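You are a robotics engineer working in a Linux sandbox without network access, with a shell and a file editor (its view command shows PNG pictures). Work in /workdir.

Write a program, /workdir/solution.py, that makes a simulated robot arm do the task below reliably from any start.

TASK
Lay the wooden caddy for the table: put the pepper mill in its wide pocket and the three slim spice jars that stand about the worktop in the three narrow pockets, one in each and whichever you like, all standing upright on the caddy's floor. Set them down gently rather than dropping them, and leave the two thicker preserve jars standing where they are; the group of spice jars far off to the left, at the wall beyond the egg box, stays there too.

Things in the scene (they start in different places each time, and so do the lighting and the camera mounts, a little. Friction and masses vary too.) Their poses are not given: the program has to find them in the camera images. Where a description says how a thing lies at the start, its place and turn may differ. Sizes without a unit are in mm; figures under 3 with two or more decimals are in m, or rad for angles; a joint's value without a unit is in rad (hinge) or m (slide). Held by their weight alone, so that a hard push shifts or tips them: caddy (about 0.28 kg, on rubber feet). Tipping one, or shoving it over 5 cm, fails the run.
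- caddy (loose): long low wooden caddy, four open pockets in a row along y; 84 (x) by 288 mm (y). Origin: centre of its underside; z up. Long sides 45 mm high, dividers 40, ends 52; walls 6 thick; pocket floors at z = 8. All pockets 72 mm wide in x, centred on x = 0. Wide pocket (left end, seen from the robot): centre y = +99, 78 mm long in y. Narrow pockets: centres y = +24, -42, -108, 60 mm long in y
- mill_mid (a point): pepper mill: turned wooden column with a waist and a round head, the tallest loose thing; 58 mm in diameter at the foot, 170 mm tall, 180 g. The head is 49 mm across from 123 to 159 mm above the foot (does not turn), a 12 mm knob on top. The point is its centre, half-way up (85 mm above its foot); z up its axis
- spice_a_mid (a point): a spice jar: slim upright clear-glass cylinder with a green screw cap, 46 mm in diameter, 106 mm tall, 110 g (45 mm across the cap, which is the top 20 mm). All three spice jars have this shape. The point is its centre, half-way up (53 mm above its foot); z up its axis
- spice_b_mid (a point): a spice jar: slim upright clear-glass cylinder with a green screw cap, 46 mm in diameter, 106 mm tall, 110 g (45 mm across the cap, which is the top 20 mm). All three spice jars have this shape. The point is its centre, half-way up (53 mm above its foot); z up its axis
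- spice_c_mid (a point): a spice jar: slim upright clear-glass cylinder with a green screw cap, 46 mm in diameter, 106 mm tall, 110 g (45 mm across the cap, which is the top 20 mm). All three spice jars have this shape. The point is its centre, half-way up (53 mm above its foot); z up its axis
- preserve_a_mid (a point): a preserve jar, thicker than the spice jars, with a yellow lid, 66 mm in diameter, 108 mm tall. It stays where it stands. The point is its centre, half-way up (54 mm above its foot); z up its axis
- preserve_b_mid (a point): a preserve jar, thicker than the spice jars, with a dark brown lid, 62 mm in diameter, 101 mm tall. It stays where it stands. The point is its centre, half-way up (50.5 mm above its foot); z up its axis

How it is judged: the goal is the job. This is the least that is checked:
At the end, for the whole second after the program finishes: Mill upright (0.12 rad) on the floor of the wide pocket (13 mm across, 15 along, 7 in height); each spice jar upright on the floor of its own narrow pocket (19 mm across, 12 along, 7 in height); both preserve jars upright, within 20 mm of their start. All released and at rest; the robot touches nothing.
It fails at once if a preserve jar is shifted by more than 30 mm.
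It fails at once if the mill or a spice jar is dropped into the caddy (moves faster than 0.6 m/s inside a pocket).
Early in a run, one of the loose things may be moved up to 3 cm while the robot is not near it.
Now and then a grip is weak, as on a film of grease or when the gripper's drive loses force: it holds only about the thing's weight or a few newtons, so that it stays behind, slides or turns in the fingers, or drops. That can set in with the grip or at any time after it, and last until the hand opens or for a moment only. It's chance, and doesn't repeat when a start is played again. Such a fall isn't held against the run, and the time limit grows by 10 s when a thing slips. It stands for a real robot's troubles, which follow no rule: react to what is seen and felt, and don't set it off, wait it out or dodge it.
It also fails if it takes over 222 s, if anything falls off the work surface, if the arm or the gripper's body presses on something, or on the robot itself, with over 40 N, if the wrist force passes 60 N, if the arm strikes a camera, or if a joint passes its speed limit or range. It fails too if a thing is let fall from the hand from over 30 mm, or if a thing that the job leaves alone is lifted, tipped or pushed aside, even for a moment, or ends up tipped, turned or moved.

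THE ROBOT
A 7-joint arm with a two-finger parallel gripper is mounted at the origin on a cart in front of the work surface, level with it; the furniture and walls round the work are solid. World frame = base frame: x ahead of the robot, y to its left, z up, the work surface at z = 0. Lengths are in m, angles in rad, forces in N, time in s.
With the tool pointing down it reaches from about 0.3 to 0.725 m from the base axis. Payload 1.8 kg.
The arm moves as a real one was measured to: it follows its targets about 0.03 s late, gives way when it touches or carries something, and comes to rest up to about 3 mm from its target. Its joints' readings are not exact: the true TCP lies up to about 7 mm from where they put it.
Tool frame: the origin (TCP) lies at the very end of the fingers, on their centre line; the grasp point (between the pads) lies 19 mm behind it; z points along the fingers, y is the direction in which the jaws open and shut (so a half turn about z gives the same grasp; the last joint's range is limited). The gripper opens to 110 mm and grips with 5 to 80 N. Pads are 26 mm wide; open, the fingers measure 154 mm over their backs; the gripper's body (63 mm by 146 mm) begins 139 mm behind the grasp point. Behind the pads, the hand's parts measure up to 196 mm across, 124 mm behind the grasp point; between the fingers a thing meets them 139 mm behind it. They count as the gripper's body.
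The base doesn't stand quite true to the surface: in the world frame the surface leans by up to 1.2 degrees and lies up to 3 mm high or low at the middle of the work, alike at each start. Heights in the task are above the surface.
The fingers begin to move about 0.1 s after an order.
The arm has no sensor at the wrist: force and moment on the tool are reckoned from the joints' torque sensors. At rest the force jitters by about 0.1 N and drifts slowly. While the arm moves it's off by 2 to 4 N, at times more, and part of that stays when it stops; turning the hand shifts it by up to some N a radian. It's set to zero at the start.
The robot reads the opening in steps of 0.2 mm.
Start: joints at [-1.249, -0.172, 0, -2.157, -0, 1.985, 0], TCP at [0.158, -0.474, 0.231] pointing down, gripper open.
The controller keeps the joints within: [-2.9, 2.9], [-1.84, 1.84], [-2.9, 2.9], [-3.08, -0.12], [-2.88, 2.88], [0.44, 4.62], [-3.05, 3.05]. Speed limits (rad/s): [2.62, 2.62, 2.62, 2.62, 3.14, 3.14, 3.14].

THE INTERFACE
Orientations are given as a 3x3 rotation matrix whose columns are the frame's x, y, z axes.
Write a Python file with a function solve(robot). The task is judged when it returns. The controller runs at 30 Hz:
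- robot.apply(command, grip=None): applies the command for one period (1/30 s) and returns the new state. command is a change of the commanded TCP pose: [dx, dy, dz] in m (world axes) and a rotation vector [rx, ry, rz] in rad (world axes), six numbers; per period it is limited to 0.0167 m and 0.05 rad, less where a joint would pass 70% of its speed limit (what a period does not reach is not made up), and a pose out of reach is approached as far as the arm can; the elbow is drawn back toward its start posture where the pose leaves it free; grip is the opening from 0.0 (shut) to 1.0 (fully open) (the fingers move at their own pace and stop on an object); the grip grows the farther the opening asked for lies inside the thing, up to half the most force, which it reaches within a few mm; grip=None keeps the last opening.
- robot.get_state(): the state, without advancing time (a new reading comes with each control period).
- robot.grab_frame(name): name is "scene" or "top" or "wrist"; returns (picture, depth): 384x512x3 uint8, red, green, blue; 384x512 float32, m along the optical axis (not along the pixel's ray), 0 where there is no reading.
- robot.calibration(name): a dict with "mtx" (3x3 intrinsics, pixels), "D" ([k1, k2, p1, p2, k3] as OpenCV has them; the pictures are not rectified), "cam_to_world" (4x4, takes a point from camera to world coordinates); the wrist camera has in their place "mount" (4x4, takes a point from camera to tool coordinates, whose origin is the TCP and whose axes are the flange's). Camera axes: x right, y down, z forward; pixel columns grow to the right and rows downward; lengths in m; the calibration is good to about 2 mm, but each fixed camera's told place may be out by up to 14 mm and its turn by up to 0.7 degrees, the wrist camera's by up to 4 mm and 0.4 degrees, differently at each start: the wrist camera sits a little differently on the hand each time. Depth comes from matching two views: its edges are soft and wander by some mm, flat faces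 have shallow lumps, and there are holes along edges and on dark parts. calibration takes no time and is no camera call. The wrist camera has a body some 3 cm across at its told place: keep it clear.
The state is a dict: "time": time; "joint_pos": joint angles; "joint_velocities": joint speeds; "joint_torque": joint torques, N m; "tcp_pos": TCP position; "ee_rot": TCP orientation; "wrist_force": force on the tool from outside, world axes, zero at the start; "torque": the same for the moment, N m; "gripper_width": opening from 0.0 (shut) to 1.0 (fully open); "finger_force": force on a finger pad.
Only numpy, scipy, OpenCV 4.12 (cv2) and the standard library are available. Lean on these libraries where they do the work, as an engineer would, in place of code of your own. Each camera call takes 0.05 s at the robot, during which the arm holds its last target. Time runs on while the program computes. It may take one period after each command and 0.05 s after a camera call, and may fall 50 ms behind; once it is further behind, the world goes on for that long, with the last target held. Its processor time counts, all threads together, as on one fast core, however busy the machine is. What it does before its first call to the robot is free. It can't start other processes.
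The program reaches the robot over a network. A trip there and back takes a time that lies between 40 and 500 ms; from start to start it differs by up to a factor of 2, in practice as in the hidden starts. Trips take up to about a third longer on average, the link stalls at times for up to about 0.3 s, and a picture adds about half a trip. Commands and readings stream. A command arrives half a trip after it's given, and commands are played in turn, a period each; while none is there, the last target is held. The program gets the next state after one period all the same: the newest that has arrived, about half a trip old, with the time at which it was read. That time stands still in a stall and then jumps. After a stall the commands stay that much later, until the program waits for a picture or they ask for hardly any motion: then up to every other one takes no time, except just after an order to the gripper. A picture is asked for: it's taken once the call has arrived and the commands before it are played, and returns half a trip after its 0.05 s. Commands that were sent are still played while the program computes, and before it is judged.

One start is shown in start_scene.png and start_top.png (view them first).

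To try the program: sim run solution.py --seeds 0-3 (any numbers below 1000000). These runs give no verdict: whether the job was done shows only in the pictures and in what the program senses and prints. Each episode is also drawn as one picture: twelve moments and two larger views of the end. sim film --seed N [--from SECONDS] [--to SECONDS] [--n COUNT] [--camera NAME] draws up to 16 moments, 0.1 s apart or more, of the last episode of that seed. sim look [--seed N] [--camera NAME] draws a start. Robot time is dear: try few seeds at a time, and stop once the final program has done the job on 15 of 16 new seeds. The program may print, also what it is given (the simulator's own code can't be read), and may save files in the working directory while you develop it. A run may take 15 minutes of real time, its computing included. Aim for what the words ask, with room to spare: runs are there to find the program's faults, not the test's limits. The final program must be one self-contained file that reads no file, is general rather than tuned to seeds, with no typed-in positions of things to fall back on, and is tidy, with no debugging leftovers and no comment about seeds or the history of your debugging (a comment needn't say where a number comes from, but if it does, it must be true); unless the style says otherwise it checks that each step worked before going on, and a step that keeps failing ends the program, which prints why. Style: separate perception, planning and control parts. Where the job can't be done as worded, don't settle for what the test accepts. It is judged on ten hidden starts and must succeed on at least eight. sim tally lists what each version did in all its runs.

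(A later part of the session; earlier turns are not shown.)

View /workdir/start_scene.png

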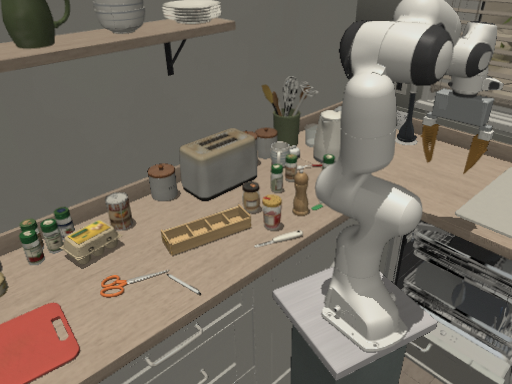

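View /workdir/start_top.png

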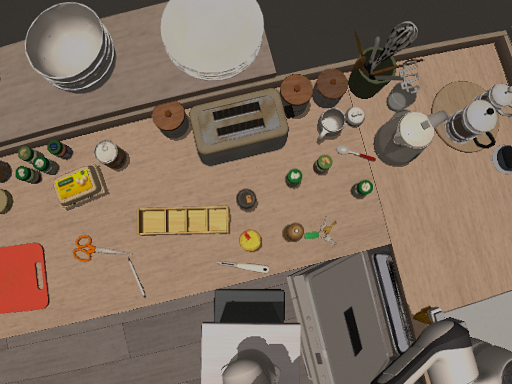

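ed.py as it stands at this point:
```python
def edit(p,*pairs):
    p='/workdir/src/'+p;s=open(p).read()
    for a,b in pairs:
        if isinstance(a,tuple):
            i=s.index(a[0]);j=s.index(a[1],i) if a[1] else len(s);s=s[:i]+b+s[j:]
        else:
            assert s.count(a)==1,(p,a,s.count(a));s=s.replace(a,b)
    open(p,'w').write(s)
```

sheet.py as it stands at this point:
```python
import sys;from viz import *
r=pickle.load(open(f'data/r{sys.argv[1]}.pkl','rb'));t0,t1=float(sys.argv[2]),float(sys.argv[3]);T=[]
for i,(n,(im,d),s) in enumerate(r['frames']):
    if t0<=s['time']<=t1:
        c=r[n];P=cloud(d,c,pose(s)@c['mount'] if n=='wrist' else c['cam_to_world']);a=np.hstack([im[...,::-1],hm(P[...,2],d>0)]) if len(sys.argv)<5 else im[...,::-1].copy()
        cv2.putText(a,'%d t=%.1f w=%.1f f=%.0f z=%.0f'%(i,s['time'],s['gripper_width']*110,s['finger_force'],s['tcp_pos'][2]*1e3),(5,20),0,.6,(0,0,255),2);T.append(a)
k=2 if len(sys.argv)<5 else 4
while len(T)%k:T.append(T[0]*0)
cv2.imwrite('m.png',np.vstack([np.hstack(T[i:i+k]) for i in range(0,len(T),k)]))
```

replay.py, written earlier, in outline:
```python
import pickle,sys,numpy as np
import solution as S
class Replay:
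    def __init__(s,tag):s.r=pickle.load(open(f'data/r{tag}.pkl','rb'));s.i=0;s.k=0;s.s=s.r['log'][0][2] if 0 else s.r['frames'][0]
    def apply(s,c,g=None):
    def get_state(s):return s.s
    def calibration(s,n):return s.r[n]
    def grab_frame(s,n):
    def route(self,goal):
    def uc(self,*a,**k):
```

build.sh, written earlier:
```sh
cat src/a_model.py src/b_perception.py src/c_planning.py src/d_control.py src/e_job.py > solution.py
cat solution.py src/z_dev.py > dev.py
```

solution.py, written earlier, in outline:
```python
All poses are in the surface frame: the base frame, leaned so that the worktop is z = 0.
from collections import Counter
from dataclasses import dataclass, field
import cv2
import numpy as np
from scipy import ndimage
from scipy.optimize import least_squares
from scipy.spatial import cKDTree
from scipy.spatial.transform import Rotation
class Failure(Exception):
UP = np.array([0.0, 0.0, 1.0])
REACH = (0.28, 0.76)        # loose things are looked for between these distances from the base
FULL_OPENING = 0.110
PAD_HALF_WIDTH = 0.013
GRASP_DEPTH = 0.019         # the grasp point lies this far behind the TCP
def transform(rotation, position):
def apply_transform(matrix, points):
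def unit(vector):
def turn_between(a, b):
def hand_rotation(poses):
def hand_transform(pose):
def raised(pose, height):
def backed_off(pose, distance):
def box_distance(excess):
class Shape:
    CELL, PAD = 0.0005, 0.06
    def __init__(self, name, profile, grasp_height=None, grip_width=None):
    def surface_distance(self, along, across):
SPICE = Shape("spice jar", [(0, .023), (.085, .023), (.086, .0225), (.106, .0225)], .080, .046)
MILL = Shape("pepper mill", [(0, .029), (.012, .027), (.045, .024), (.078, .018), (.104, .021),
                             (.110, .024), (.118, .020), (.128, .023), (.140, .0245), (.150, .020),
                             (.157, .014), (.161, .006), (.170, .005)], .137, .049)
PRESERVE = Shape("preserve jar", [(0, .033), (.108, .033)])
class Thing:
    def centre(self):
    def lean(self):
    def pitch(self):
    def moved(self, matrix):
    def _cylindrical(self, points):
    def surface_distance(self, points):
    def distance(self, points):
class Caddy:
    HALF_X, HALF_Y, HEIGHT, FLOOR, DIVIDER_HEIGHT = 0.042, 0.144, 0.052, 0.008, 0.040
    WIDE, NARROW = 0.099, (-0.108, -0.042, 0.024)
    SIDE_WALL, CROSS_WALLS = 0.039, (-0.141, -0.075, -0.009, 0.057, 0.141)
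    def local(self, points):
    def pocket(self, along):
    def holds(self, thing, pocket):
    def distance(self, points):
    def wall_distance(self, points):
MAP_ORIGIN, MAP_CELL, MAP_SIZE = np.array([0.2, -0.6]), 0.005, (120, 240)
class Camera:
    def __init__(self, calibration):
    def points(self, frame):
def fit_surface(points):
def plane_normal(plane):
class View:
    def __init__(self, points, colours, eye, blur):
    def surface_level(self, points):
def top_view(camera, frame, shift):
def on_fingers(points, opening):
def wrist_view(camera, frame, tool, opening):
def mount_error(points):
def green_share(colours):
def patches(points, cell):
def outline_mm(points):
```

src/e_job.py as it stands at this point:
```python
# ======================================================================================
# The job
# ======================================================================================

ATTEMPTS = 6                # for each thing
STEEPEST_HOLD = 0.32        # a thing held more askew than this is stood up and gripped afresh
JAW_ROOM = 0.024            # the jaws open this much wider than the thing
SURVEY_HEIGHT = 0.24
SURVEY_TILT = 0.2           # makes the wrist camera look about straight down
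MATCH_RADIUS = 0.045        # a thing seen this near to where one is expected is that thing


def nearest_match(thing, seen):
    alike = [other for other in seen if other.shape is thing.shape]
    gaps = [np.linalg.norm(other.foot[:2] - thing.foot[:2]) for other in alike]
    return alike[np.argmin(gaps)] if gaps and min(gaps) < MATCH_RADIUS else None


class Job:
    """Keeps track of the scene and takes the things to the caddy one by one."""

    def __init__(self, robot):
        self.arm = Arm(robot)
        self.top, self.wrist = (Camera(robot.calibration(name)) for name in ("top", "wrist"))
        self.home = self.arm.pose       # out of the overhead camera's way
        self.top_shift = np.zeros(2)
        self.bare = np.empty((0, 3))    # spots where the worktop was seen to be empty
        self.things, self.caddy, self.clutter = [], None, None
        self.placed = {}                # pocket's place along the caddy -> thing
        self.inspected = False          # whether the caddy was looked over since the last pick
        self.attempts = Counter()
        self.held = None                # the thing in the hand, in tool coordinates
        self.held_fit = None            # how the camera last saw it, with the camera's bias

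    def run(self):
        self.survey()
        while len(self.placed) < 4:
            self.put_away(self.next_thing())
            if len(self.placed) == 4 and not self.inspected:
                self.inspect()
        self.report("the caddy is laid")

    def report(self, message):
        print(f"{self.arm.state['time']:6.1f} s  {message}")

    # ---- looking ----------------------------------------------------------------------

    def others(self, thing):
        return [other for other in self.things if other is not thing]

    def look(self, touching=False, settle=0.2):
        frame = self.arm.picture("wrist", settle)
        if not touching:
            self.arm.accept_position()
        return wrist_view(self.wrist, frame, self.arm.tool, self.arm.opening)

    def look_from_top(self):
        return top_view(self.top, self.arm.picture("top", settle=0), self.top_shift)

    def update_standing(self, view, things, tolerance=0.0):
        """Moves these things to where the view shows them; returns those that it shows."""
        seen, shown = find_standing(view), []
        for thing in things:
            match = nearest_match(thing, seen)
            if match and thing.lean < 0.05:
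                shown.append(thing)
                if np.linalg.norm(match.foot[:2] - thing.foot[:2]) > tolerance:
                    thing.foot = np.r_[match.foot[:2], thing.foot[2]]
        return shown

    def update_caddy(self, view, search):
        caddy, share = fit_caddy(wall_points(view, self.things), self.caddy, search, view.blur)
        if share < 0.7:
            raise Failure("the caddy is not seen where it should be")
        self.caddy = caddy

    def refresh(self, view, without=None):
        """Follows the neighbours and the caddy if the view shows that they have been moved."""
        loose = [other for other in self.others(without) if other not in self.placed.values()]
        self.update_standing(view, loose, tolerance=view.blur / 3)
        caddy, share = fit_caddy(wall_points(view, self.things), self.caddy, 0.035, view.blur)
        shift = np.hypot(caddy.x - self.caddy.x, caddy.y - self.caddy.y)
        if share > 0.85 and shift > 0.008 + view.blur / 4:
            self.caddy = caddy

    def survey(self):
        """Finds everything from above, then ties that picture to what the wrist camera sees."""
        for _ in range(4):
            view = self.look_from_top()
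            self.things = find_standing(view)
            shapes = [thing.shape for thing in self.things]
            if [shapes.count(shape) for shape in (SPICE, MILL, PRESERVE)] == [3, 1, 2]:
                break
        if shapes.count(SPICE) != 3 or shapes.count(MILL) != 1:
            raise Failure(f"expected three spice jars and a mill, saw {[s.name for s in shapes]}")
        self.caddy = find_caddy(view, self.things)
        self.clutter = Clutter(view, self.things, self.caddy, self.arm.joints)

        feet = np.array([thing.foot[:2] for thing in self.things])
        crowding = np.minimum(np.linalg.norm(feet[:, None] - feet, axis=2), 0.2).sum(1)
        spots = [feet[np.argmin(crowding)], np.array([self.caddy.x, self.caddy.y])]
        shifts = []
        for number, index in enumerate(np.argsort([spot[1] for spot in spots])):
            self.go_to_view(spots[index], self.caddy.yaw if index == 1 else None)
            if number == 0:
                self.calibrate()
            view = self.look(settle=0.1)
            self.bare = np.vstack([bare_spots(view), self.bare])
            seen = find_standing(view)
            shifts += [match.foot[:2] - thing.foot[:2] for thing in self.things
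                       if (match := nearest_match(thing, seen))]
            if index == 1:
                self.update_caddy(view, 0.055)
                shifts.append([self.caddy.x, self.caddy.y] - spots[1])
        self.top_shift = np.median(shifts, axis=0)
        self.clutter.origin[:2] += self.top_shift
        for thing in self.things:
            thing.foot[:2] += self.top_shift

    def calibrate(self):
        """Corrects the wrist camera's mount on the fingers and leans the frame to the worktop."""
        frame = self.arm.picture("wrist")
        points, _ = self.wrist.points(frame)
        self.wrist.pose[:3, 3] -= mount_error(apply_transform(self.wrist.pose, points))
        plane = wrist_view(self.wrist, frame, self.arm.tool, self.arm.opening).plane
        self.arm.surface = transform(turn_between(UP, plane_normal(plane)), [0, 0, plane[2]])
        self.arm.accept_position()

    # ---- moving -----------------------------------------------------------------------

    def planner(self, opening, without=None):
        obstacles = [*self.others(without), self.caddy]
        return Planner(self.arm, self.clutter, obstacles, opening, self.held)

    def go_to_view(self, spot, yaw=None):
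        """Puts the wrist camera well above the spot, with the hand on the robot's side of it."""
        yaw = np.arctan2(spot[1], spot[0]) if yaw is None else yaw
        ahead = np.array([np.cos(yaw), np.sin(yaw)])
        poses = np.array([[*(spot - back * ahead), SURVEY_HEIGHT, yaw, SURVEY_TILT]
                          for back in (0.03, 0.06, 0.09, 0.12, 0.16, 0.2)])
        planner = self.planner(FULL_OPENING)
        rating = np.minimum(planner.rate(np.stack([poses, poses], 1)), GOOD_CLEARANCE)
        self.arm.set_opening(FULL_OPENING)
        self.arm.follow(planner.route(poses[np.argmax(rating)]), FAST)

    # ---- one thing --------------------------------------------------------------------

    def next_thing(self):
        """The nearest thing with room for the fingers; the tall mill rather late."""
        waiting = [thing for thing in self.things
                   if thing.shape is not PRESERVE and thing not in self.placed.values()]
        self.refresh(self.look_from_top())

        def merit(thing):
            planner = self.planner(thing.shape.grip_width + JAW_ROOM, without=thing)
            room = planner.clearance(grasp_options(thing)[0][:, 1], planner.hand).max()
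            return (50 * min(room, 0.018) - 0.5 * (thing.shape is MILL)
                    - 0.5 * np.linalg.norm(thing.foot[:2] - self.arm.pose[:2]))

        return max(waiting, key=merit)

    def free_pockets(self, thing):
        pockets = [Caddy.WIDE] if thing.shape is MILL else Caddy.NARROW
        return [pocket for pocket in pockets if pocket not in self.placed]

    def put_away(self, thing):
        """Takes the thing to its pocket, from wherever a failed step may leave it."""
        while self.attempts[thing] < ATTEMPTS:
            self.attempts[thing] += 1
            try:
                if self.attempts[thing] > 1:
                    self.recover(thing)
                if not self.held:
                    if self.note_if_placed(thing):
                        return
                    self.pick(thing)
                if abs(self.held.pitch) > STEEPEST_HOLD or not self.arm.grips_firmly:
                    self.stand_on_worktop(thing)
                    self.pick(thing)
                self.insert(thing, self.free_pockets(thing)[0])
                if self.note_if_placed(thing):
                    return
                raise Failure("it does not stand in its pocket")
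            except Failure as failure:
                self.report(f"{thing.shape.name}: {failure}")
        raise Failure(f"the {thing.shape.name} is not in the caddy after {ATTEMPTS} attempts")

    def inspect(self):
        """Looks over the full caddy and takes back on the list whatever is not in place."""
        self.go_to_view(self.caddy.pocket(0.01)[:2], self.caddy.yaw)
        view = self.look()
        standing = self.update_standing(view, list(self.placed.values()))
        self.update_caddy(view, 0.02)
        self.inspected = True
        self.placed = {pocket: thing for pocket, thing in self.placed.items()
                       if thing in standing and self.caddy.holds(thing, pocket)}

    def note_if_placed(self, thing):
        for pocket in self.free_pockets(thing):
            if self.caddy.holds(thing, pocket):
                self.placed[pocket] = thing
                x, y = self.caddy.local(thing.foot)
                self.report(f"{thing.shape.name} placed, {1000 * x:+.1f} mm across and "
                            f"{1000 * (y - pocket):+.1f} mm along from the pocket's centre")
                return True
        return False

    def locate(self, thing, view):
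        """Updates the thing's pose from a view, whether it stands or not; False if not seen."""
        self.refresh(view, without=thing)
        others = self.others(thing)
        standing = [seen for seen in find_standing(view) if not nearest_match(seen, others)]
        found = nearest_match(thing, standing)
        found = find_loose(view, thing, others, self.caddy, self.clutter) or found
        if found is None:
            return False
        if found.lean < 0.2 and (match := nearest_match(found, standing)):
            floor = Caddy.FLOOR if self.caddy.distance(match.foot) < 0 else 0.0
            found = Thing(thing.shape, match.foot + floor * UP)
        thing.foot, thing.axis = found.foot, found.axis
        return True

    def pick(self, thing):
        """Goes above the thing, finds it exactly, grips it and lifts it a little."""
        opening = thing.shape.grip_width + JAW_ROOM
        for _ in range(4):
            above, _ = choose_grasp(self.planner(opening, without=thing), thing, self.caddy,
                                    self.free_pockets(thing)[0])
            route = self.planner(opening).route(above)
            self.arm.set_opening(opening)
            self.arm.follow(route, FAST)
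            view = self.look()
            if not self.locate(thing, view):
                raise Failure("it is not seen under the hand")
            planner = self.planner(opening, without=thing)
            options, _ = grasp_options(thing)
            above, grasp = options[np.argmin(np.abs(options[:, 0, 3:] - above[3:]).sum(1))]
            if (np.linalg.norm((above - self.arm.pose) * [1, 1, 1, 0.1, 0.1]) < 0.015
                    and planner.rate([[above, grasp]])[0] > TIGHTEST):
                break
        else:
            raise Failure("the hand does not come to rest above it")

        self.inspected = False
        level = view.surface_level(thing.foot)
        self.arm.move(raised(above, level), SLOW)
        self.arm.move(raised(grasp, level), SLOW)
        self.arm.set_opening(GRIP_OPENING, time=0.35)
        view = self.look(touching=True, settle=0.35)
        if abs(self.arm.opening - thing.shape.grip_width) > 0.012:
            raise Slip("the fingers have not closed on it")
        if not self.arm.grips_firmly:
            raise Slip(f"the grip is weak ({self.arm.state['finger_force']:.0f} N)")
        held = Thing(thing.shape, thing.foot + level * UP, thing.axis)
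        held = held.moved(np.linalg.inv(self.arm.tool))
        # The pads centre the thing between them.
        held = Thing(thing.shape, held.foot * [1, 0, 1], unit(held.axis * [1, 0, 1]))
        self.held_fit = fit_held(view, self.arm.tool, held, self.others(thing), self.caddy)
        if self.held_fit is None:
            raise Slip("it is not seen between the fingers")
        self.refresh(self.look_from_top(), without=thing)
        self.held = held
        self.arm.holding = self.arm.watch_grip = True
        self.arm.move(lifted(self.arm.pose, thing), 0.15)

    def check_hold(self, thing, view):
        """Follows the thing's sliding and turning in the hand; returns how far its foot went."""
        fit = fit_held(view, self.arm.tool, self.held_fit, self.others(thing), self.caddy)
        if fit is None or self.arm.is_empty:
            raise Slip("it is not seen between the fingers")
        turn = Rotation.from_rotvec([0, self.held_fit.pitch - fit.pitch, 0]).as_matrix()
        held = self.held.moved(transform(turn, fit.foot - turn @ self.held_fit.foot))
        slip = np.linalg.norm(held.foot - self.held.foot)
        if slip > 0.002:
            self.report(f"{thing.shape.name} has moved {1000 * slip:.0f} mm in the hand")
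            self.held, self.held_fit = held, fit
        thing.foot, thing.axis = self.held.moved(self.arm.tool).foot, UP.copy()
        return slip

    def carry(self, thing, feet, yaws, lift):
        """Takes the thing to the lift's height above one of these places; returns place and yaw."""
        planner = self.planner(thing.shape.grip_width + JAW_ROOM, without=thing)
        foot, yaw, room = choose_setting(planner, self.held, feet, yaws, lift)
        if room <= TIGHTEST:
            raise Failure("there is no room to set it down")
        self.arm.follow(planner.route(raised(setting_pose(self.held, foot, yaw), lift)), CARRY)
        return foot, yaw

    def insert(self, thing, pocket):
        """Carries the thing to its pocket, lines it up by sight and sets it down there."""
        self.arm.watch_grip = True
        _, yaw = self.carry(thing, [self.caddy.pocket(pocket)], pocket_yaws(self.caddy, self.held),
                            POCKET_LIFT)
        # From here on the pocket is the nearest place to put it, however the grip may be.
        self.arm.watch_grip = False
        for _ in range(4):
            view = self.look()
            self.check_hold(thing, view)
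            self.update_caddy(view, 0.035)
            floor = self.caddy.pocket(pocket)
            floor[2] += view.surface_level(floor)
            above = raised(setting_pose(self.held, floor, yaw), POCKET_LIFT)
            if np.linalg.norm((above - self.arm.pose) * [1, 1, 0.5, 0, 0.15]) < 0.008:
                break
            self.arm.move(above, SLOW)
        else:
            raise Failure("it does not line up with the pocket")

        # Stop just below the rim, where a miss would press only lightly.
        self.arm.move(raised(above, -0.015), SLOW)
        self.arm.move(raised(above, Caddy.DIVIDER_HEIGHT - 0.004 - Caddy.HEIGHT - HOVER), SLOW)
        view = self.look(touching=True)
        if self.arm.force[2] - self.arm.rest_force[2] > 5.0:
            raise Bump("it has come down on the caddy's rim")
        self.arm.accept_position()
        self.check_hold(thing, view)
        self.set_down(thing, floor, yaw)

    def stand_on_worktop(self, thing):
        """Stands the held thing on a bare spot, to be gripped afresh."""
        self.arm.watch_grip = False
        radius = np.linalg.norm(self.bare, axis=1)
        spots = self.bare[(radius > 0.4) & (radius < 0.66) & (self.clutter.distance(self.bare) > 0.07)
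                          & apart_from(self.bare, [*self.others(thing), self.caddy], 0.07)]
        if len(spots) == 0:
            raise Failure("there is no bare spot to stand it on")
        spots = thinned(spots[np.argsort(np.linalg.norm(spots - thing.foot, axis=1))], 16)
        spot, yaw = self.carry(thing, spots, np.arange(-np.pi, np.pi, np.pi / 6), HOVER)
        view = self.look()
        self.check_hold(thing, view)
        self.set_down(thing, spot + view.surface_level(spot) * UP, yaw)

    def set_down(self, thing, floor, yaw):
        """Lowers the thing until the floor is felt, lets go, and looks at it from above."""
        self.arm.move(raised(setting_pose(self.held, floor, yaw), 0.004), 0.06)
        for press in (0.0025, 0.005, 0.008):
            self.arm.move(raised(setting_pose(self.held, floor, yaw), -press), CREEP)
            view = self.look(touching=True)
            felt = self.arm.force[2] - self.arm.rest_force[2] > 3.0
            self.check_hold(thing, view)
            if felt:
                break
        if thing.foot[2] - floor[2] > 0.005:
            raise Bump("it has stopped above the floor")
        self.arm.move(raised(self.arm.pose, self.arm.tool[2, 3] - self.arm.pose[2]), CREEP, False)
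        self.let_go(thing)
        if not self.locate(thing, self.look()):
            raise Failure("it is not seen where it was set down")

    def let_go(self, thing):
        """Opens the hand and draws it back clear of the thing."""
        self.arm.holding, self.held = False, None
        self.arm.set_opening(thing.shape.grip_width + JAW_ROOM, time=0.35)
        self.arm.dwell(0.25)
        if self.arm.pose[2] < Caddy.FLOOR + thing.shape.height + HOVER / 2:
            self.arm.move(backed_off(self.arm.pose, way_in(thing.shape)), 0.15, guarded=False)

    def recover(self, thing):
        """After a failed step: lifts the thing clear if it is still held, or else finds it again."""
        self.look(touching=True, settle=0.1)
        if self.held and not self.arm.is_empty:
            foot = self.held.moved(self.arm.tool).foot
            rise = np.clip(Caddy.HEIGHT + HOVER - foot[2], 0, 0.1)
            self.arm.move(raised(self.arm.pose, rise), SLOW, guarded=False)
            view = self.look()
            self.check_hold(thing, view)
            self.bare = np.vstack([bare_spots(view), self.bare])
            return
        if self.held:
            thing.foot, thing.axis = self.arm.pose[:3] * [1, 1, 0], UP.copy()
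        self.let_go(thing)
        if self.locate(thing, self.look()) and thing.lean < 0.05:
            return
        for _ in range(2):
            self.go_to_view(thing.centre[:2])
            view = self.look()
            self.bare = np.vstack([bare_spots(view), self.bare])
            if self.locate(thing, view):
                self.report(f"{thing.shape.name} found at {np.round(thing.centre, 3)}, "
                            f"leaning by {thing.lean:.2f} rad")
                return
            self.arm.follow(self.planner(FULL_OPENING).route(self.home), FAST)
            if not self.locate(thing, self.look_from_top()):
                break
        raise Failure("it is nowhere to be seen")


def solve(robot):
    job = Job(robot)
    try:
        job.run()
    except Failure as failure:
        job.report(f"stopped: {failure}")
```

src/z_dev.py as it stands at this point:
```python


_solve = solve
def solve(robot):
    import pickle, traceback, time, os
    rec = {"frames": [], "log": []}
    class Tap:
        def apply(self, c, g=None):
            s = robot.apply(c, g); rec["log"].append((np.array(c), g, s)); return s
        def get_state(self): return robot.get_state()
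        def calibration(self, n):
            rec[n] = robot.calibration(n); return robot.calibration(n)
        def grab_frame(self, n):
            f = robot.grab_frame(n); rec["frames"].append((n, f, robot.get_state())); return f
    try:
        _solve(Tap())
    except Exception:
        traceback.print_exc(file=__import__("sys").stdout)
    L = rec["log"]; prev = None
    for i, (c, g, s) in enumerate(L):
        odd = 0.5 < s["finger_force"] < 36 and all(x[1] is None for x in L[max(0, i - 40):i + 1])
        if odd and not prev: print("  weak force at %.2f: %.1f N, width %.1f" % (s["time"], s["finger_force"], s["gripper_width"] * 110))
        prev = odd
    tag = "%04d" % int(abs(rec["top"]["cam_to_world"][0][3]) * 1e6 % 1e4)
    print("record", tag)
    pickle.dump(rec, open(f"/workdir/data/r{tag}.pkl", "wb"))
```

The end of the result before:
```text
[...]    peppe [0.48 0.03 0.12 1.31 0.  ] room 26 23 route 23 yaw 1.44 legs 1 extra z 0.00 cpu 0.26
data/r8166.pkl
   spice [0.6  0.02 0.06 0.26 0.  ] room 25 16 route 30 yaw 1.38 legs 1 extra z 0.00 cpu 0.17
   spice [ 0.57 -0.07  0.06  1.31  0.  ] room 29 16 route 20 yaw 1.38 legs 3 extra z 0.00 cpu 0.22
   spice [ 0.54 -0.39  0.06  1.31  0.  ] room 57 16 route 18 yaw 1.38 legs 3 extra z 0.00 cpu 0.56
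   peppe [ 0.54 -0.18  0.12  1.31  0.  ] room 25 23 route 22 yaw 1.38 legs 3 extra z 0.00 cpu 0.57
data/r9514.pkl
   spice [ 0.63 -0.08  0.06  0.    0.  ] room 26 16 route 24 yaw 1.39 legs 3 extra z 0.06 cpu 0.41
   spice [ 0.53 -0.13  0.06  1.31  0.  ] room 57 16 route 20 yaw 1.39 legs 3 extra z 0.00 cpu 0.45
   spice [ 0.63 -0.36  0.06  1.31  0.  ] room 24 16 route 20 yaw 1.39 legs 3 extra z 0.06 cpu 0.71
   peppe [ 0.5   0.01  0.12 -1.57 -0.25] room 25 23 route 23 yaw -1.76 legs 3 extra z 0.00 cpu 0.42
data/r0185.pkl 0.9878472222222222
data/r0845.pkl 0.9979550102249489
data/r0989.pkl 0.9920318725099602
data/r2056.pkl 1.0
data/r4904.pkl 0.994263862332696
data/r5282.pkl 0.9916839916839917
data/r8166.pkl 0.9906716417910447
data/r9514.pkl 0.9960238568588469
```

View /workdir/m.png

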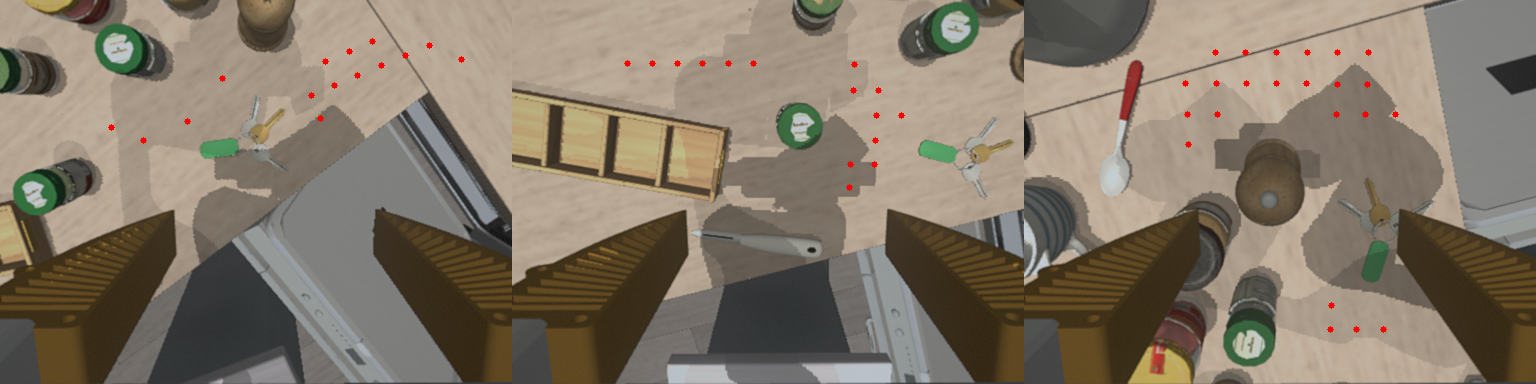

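```bash
cd /workdir; python3 - <<'E'
from ed import edit
edit('e_job.py',("        self.inspected = False\n        level","        self.inspected = False\n        if thing.lean < 0.05:\n            self.bare = np.vstack([thing.foot, self.bare])\n        level"))
edit('z_dev.py',("L[max(0, i - 40):i + 1]","L[max(0, i - 25):i + 1]"))
E
sh build.sh; sim run dev.py --seeds 12-13; sim run dev.py --seeds 15; sim run dev.py --seeds 10
```

```text
seed 12: ran (76.77 s, 3.0 s of it while the program computed)
  peaks (forces smoothed over 0.04 s; joint_speed as a share of its limit): {'wrist_N': 5.61, 'joint_speed': 0.47}
  printed:
      22.1 s  spice jar placed, +1.1 mm across and -3.2 mm along from the pocket's centre
      37.1 s  spice jar placed, +0.2 mm across and -1.1 mm along from the pocket's centre
      52.9 s  spice jar placed, +0.6 mm across and -0.6 mm along from the pocket's centre
      72.3 s  pepper mill placed, +2.6 mm across and -1.7 mm along from the pocket's centre
      75.2 s  the caddy is laid
    record 2056
seed 13: ran (86.44 s, 3.11 s of it while the program computed)
  peaks (forces smoothed over 0.04 s; joint_speed as a share of its limit): {'wrist_N': 5.33, 'joint_speed': 0.45}
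  printed:
      24.3 s  spice jar placed, +2.1 mm across and +1.3 mm along from the pocket's centre
      41.9 s  spice jar placed, +1.2 mm across and +0.2 mm along from the pocket's centre
      64.9 s  spice jar placed, +0.9 mm across and +6.9 mm along from the pocket's centre
      81.7 s  pepper mill placed, -0.5 mm across and -0.7 mm along from the pocket's centre
      84.8 s  the caddy is laid
    record 5282
seed 12 drawn, picture: /workdir/pics/film_12_12.png
seed 13 drawn, picture: /workdir/pics/film_12_13.png
2 run
seed 15: ran (89.09 s, 3.91 s of it while the program computed)
  peaks (forces smoothed over 0.04 s; joint_speed as a share of its limit): {'wrist_N': 7.63, 'joint_speed': 0.38}
  printed:
      24.4 s  spice jar placed, +0.2 mm across and -0.9 mm along from the pocket's centre
      43.2 s  spice jar placed, +0.4 mm across and +0.0 mm along from the pocket's centre
      64.6 s  spice jar placed, +0.3 mm across and +0.8 mm along from the pocket's centre
      84.7 s  pepper mill placed, -1.7 mm across and +0.4 mm along from the pocket's centre
      87.5 s  the caddy is laid
    record 9514
seed 15 drawn, picture: /workdir/pics/film_13_15.png
1 run
seed 10: ran (93.28 s, 4.14 s of it while the program computed)
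  peaks (forces smoothed over 0.04 s; joint_speed as a share of its limit): {'wrist_N': 7.1, 'joint_speed': 0.44}
  printed:
      23.2 s  spice jar placed, -0.1 mm across and -0.4 mm along from the pocket's centre
      34.8 s  spice jar: the grip has weakened
      36.5 s  spice jar has moved 3 mm in the hand
      44.2 s  spice jar placed, +0.4 mm across and +0.7 mm along from the pocket's centre
      66.4 s  spice jar placed, +0.8 mm across and +1.3 mm along from the pocket's centre
      73.9 s  pepper mill: the grip has weakened
      88.8 s  pepper mill placed, +0.8 mm across and -0.1 mm along from the pocket's centre
      91.7 s  the caddy is laid
      weak force at 34.73: 16.4 N, width 42.9
    record 4904
seed 10 drawn, picture: /workdir/pics/film_14_10.png
1 run
```

```bash
cd /workdir; cat > lg.py <<'E'
import pickle,numpy as np,sys
np.set_printoptions(precision=1,suppress=True)
L=pickle.load(open(f'data/r{sys.argv[1]}.pkl','rb'))['log']
for c,g,s in L[::int(sys.argv[4])]:
    if float(sys.argv[2])<s['time']<float(sys.argv[3]): print('%.2f'%s['time'],g and round(g,2),s['tcp_pos']*1e3,s['wrist_force'],'%.1f %.1f'%(s['gripper_width']*110,s['finger_force']))
E
python3 lg.py 4904 34.3 37 2; echo; python3 lg.py 4904 73.4 75.5 2; echo; python3 lg.py 5282 57 65 6; python3 sheet.py 5282 46 66 c; OMP_NUM_THREADS=1 python3 replay.py 5282
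```

View /workdir/m.png

View /workdir/pics/film_13_15.png

```text
34.33 None [423.8 199.9 142.8] [ 2.1 -1.5 -1. ] 42.5 40.0
34.40 None [420.2 205.6 142.7] [ 0.8 -1.6 -0.7] 42.5 40.0
34.48 None [416.6 211.  142.7] [ 1.2 -1.3 -1.9] 42.5 40.0
34.54 None [414.  215.1 142.7] [ 2.  -0.8 -0.9] 42.5 40.0
34.61 None [411.9 218.3 142.7] [ 1.8 -1.6 -0.7] 42.5 40.0
34.67 None [410.2 221.  142.7] [ 1.2 -1.3 -1.1] 42.5 40.0
34.73 None [409.  222.8 142.7] [ 2.1 -1.2 -1.3] 42.9 16.4
34.81 None [408.1 224.3 142.7] [ 1.7 -0.7 -0. ] 43.9 6.2
34.87 None [407.9 224.6 142.7] [ 1.3 -1.  -0.7] 41.6 40.0
34.93 None [408.6 224.6 142.9] [ 0.7 -0.9 -0.4] 41.6 40.0
35.64 None [455.5 240.1 144.1] [ 2.5 -1.5 -0.9] 41.6 40.0
35.71 None [455.4 239.7 143.4] [ 2.6 -1.5 -1.6] 41.6 40.0
35.77 None [455.3 239.6 143.2] [ 2.  -0.7 -1.2] 41.6 40.0
35.84 None [455.3 239.7 143.2] [ 1.9 -0.6 -0.7] 41.6 40.0
35.90 None [455.3 239.7 143.2] [ 1.9 -0.7 -0.6] 41.6 40.0
36.62 None [455.3 239.8 143.3] [ 1.4 -0.9  0.2] 41.6 40.0
36.69 None [455.3 239.8 143.3] [ 1.4 -0.9  0.2] 41.6 40.0
36.77 None [455.3 239.8 143.3] [ 1.5 -0.9  0.3] 41.6 40.0
36.83 None [455.3 239.8 143.3] [ 1.4 -0.9  0.3] 41.6 40.0
36.89 None [455.3 239.8 143.3] [ 1.5 -1.1  0.4] 41.6 40.0
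36.97 None [455.2 240.  143.3] [ 2.2 -2.   0.2] 41.6 40.0

73.82 None [ 487.6 -150.2  117.3] [ 1.2 -1.3  0.7] 45.5 10.5
73.88 None [ 487.6 -150.2  117.3] [ 1.3 -1.3  0.8] 45.5 10.5
73.94 None [ 487.6 -150.2  117.3] [ 1.2 -1.3  0.8] 45.5 10.5
74.01 None [ 487.6 -150.2  117.3] [ 1.2 -1.2  0.9] 43.0 40.0
74.60 None [ 487.7 -150.3  117.7] [ 1.3 -1.1 -1.7] 43.0 40.0
74.67 None [ 487.7 -150.3  117.7] [ 1.2 -1.2 -1.7] 43.0 40.0
74.73 None [ 487.7 -150.3  117.7] [ 1.2 -1.1 -1.8] 43.0 40.0
74.81 None [ 487.7 -150.3  117.7] [ 1.3 -1.2 -1.9] 43.0 40.0
74.88 None [ 487.7 -150.3  117.7] [ 1.2 -1.3 -1.9] 43.0 40.0
74.93 None [ 487.7 -150.3  117.7] [ 0.9 -1.8 -2. ] 43.0 40.0
75.01 None [ 488.1 -150.4  118.6] [ 1.6 -0.8 -2.3] 43.0 40.0
75.07 None [ 488.4 -150.4  120.5] [ 1.8 -1.1 -2.3] 43.0 40.0
75.14 None [ 488.4 -150.4  124.6] [ 1.2 -1.4 -1.3] 43.0 40.0
75.21 None [ 488.4 -150.2  129.6] [ 1.7 -1.3 -2.3] 43.0 40.0
75.28 None [ 488.5 -150.1  135.3] [ 0.5 -1.5 -1.2] 43.0 40.0
75.33 None [ 488.4 -150.   140.5] [ 1.2 -1.1 -2.2] 43.0 40.0
75.41 None [ 488.4 -149.8  147.5] [ 0.9 -0.7 -0.9] 43.0 40.0
75.47 None [ 488.4 -149.7  153.1] [ 1.8 -0.8 -2.1] 43.0 40.0

57.12 None [ 443.3 -129.6  149.8] [ 4.9 -0.5 -0.1] 42.2 40.0
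58.21 None [ 462.1 -157.   149.8] [ 4.1 -0.  -0.3] 42.2 40.0
58.41 None [ 462.1 -157.   149.8] [ 4.1 -0.1 -0.3] 42.2 40.0
58.61 None [ 462.1 -157.   149.8] [ 4.  -0.  -0.3] 42.2 40.0
58.81 None [ 460.8 -154.7  142.6] [ 3.7 -0.2  1.6] 42.2 40.0
59.01 None [ 462.3 -151.6  129.2] [ 5.1 -0.3 -0.5] 42.2 40.0
60.03 None [ 463.3 -152.   102.2] [ 3.8 -0.4 -0.4] 42.2 40.0
60.23 None [ 463.3 -152.   102.2] [ 3.7 -0.6 -0.3] 42.2 40.0
60.42 None [ 463.3 -152.   102.2] [ 3.8 -0.5 -0.6] 42.2 40.0
60.63 None [ 462.1 -152.   100.3] [ 3.9 -0.3  0.8] 42.2 40.0
60.83 None [ 462.2 -152.4   88.3] [3.9 0.3 0.3] 42.2 40.0
61.03 None [ 462.5 -152.9   78.5] [ 4.1 -0.2  0. ] 42.2 40.0
61.23 None [ 462.8 -153.    77.7] [ 3.9  0.3 -0.5] 42.2 40.0
62.26 None [ 463.2 -153.5   74.3] [3.3 0.1 4.2] 42.0 40.0
62.46 0.43 [ 463.2 -153.5   74.3] [3.5 0.1 4.3] 42.0 40.0
62.66 0.57 [ 463.2 -153.5   74.3] [3.3 0.2 4.2] 42.0 40.0
62.86 None [ 463.3 -153.5   74.3] [3.4 0.3 2.3] 42.0 40.0
63.06 None [ 463.3 -153.5   74.4] [ 3.9 -0.1  0.9] 44.5 0.7
63.26 None [ 463.3 -153.6   74.4] [3.8 0.1 0.7] 58.8 0.0
63.46 None [ 463.3 -153.6   74.4] [3.8 0.1 0.3] 69.6 0.0
63.66 None [ 463.8 -153.4   75.2] [ 4.3 -0.4 -0.9] 70.0 0.0
63.85 None [ 465.2 -150.1   92.8] [ 3.3  0.4 -1. ] 70.0 0.0
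mount [-0.345  2.193  0.   ]
   caddy [ 0.464 -0.18  -0.106] [0. 0.]
   route [ 0.64  -0.145  0.138  0.262  0.   ] [ 0.57  -0.248  0.143  0.864  0.   ] [ 0.452 -0.287  0.143  1.465  0.   ]
   caddy [ 0.463 -0.178 -0.108] [ 0.006 -0.   ]
  24.3 s  spice jar placed, +2.1 mm across and +1.3 mm along from the pocket's centre
   route [ 0.656 -0.288  0.138  1.309  0.   ] [ 0.57  -0.216  0.143  1.386 -0.001] [ 0.458 -0.22   0.143  1.463 -0.002]
   caddy [ 0.462 -0.177 -0.109] [ 0.006 -0.   ]
  41.9 s  spice jar placed, +1.2 mm across and +0.2 mm along from the pocket's centre
   route [ 0.608  0.397  0.146  3.142 -0.25 ] [ 0.333  0.054  0.146  2.069 -0.249] [ 0.465 -0.157  0.144  1.462 -0.249]
   caddy [ 0.462 -0.173 -0.109] [ 0.006 -0.   ]
  64.9 s  spice jar placed, +0.9 mm across and +6.9 mm along from the pocket's centre
   route [0.482 0.04  0.2   1.571 0.   ] [ 0.473 -0.073  0.2    1.462  0.004]
   caddy [ 0.463 -0.175 -0.109] [ 0.006 -0.   ]
  81.7 s  pepper mill placed, -0.5 mm across and -0.7 mm along from the pocket's centre
   caddy [ 0.463 -0.18  -0.109] [ 0.006 -0.   ]
  84.8 s  the caddy is laid
```

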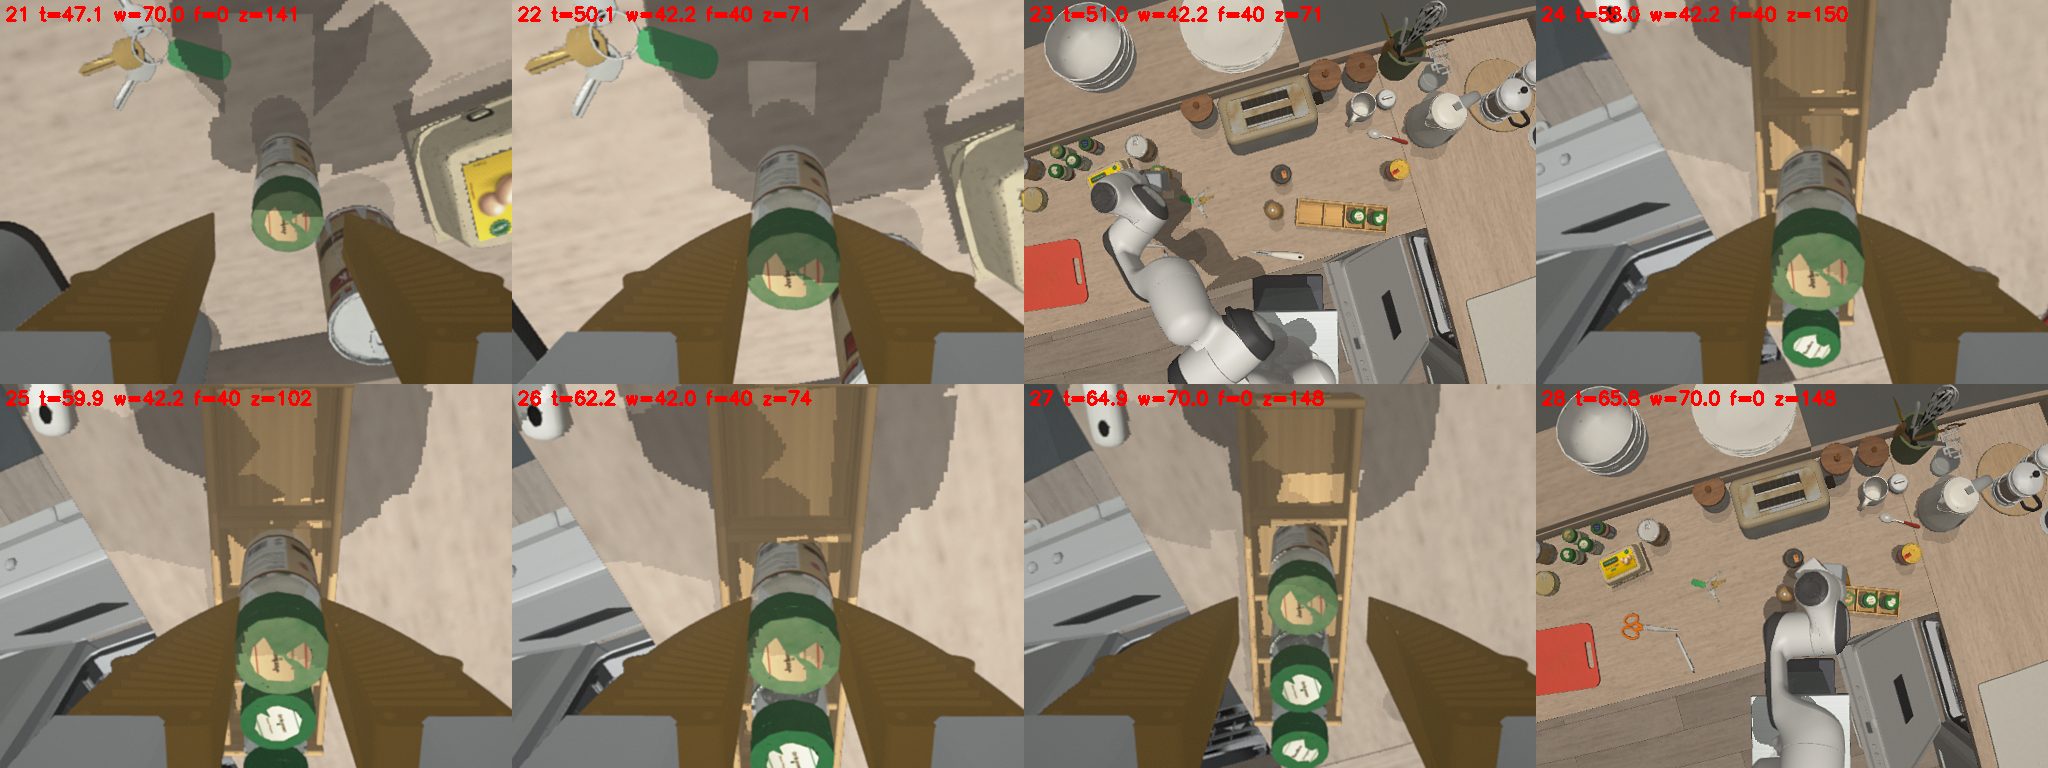

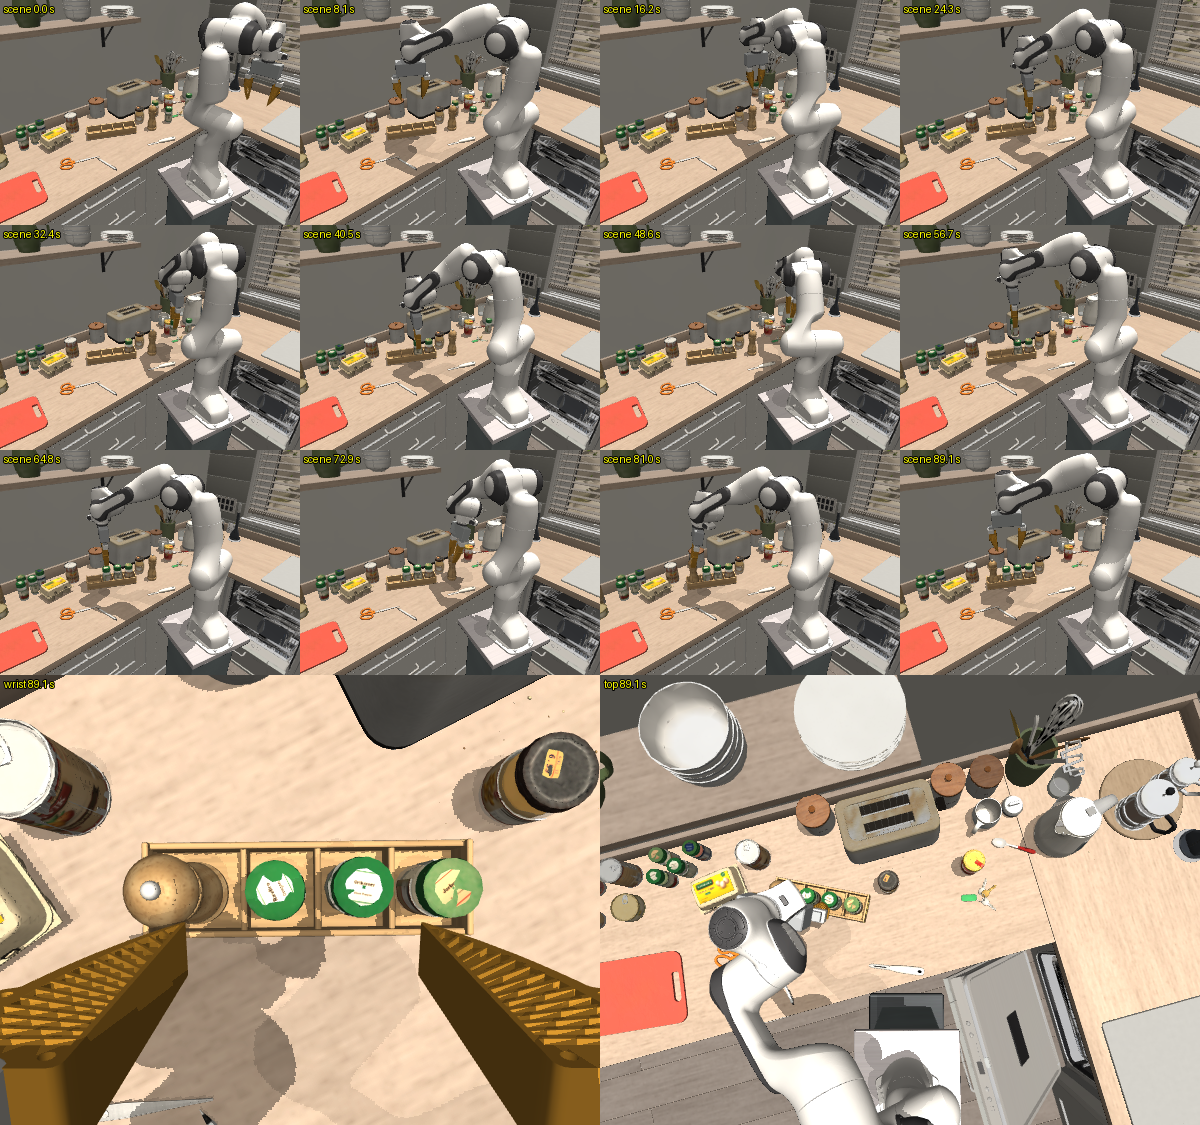

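```bash
cd /workdir; cat > t7.py <<'E'
from replay import *
from solution import *
rp=Replay(sys.argv[1]);ims=[];want=[int(a) for a in sys.argv[2:]]
l0=Job.look
def look(self,*a,**k):
    v=l0(self,*a,**k);i=rp.k-1
    if i in want or rp.k==len(rp.r['frames']):
        cd,sh=fit_caddy(wall_points(v,self.things),self.caddy,.02,v.blur);st=find_standing(v)
        print(i,'plane',v.plane*1e3,'caddy',np.array([cd.x,cd.y,cd.yaw]),[(t.foot[:2],np.array(cd.local(t.foot))*1e3) for t in st], self.held and self.held.moved(self.arm.tool).foot)
        im=cv2.resize(rp.r['frames'][i][1][0][...,::-1],None,fx=2,fy=2,interpolation=cv2.INTER_CUBIC);Ti=np.linalg.inv(self.arm.tool@self.wrist.pose);c=rp.r['wrist']
        def pr(p,lev=1):
            p=np.atleast_2d(p).copy();p[:,2]+=lev*v.surface_level(p);return np.round(cv2.projectPoints(apply_transform(Ti,p),np.zeros(3),np.zeros(3),c['mtx'],c['D'])[0].reshape(-1,2)*2+.5).astype(int)
        def cp(x,y,z):p=cd.pocket(y)+x*np.array([np.cos(cd.yaw),np.sin(cd.yaw),0]);p[2]=z;return tuple(pr(p)[0])
        if sh>.5:
            for x in(-.039,.039):cv2.line(im,cp(x,-.141,.045),cp(x,.141,.045),(0,0,255))
            for y in cd.CROSS_WALLS:z=.052 if abs(y)>.1 else .04;cv2.line(im,cp(-.039,y,z),cp(.039,y,z),(0,0,255))
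        a=np.linspace(0,6.28,40);ring=np.c_[np.cos(a),np.sin(a),0*a]
        for t,lev,col in [(t,1,(0,0,255)) for t in st]+([(self.held.moved(self.arm.tool),0,(255,0,0))] if self.held else []):
            fl=.008 if lev and cd.distance(t.foot)<0 else 0
            for z,r in ([(.106,.0225),(0,.023)] if t.shape is SPICE else [(.17,.006),(0,.029)]):
                for q in pr(t.foot+ring*r+t.axis*(z+fl),lev):cv2.circle(im,tuple(q),1,col,-1)
        ims.append(im[100:,250:800])
    return v
Job.look=look
try:solve(rp)
finally:
    while len(ims)%3:ims.append(ims[0]*0)
    cv2.imwrite('m.png',np.vstack([np.hstack(ims[i:i+3]) for i in range(0,len(ims),3)]))
E
OMP_NUM_THREADS=1 python3 t7.py 5282 21 24 25 26 27
```

View /workdir/m.png

```text
  24.3 s  spice jar placed, +2.1 mm across and +1.3 mm along from the pocket's centre
  41.9 s  spice jar placed, +1.2 mm across and +0.2 mm along from the pocket's centre
21 plane [-11.115  23.79   -0.637] caddy [ 0.462 -0.177 -0.109] [(array([0.603, 0.397]), array([ 77.828, 586.27 ]))] None
24 plane [ 1.636 12.721 -0.794] caddy [ 0.462 -0.173 -0.109] [] [ 0.465 -0.153  0.082]
25 plane [ 0.004 12.867 -0.598] caddy [ 0.461 -0.175 -0.11 ] [] [ 0.465 -0.147  0.034]
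26 plane [ 1.585 13.222 -1.284] caddy [ 0.461 -0.173 -0.107] [(array([ 0.459, -0.21 ]), array([  1.434, -37.231]))] [ 0.464 -0.149  0.006]
27 plane [ 1.441 13.412 -0.908] caddy [ 0.463 -0.172 -0.104] [] None
  64.9 s  spice jar placed, +0.9 mm across and +6.9 mm along from the pocket's centre
  81.7 s  pepper mill placed, -0.5 mm across and -0.7 mm along from the pocket's centre
36 plane [0.518 0.004 0.152] caddy [ 0.463 -0.179 -0.109] [(array([ 0.453, -0.284]), array([   0.773, -105.591])), (array([ 0.46, -0.22]), array([  1.213, -40.982])), (array([ 0.468, -0.152]), array([ 1.241, 27.281])), (array([ 0.473, -0.081]), array([-1.18, 99.05])), (array([0.595, 0.009]), array([110.573, 201.259]))] None
  84.8 s  the caddy is laid
```

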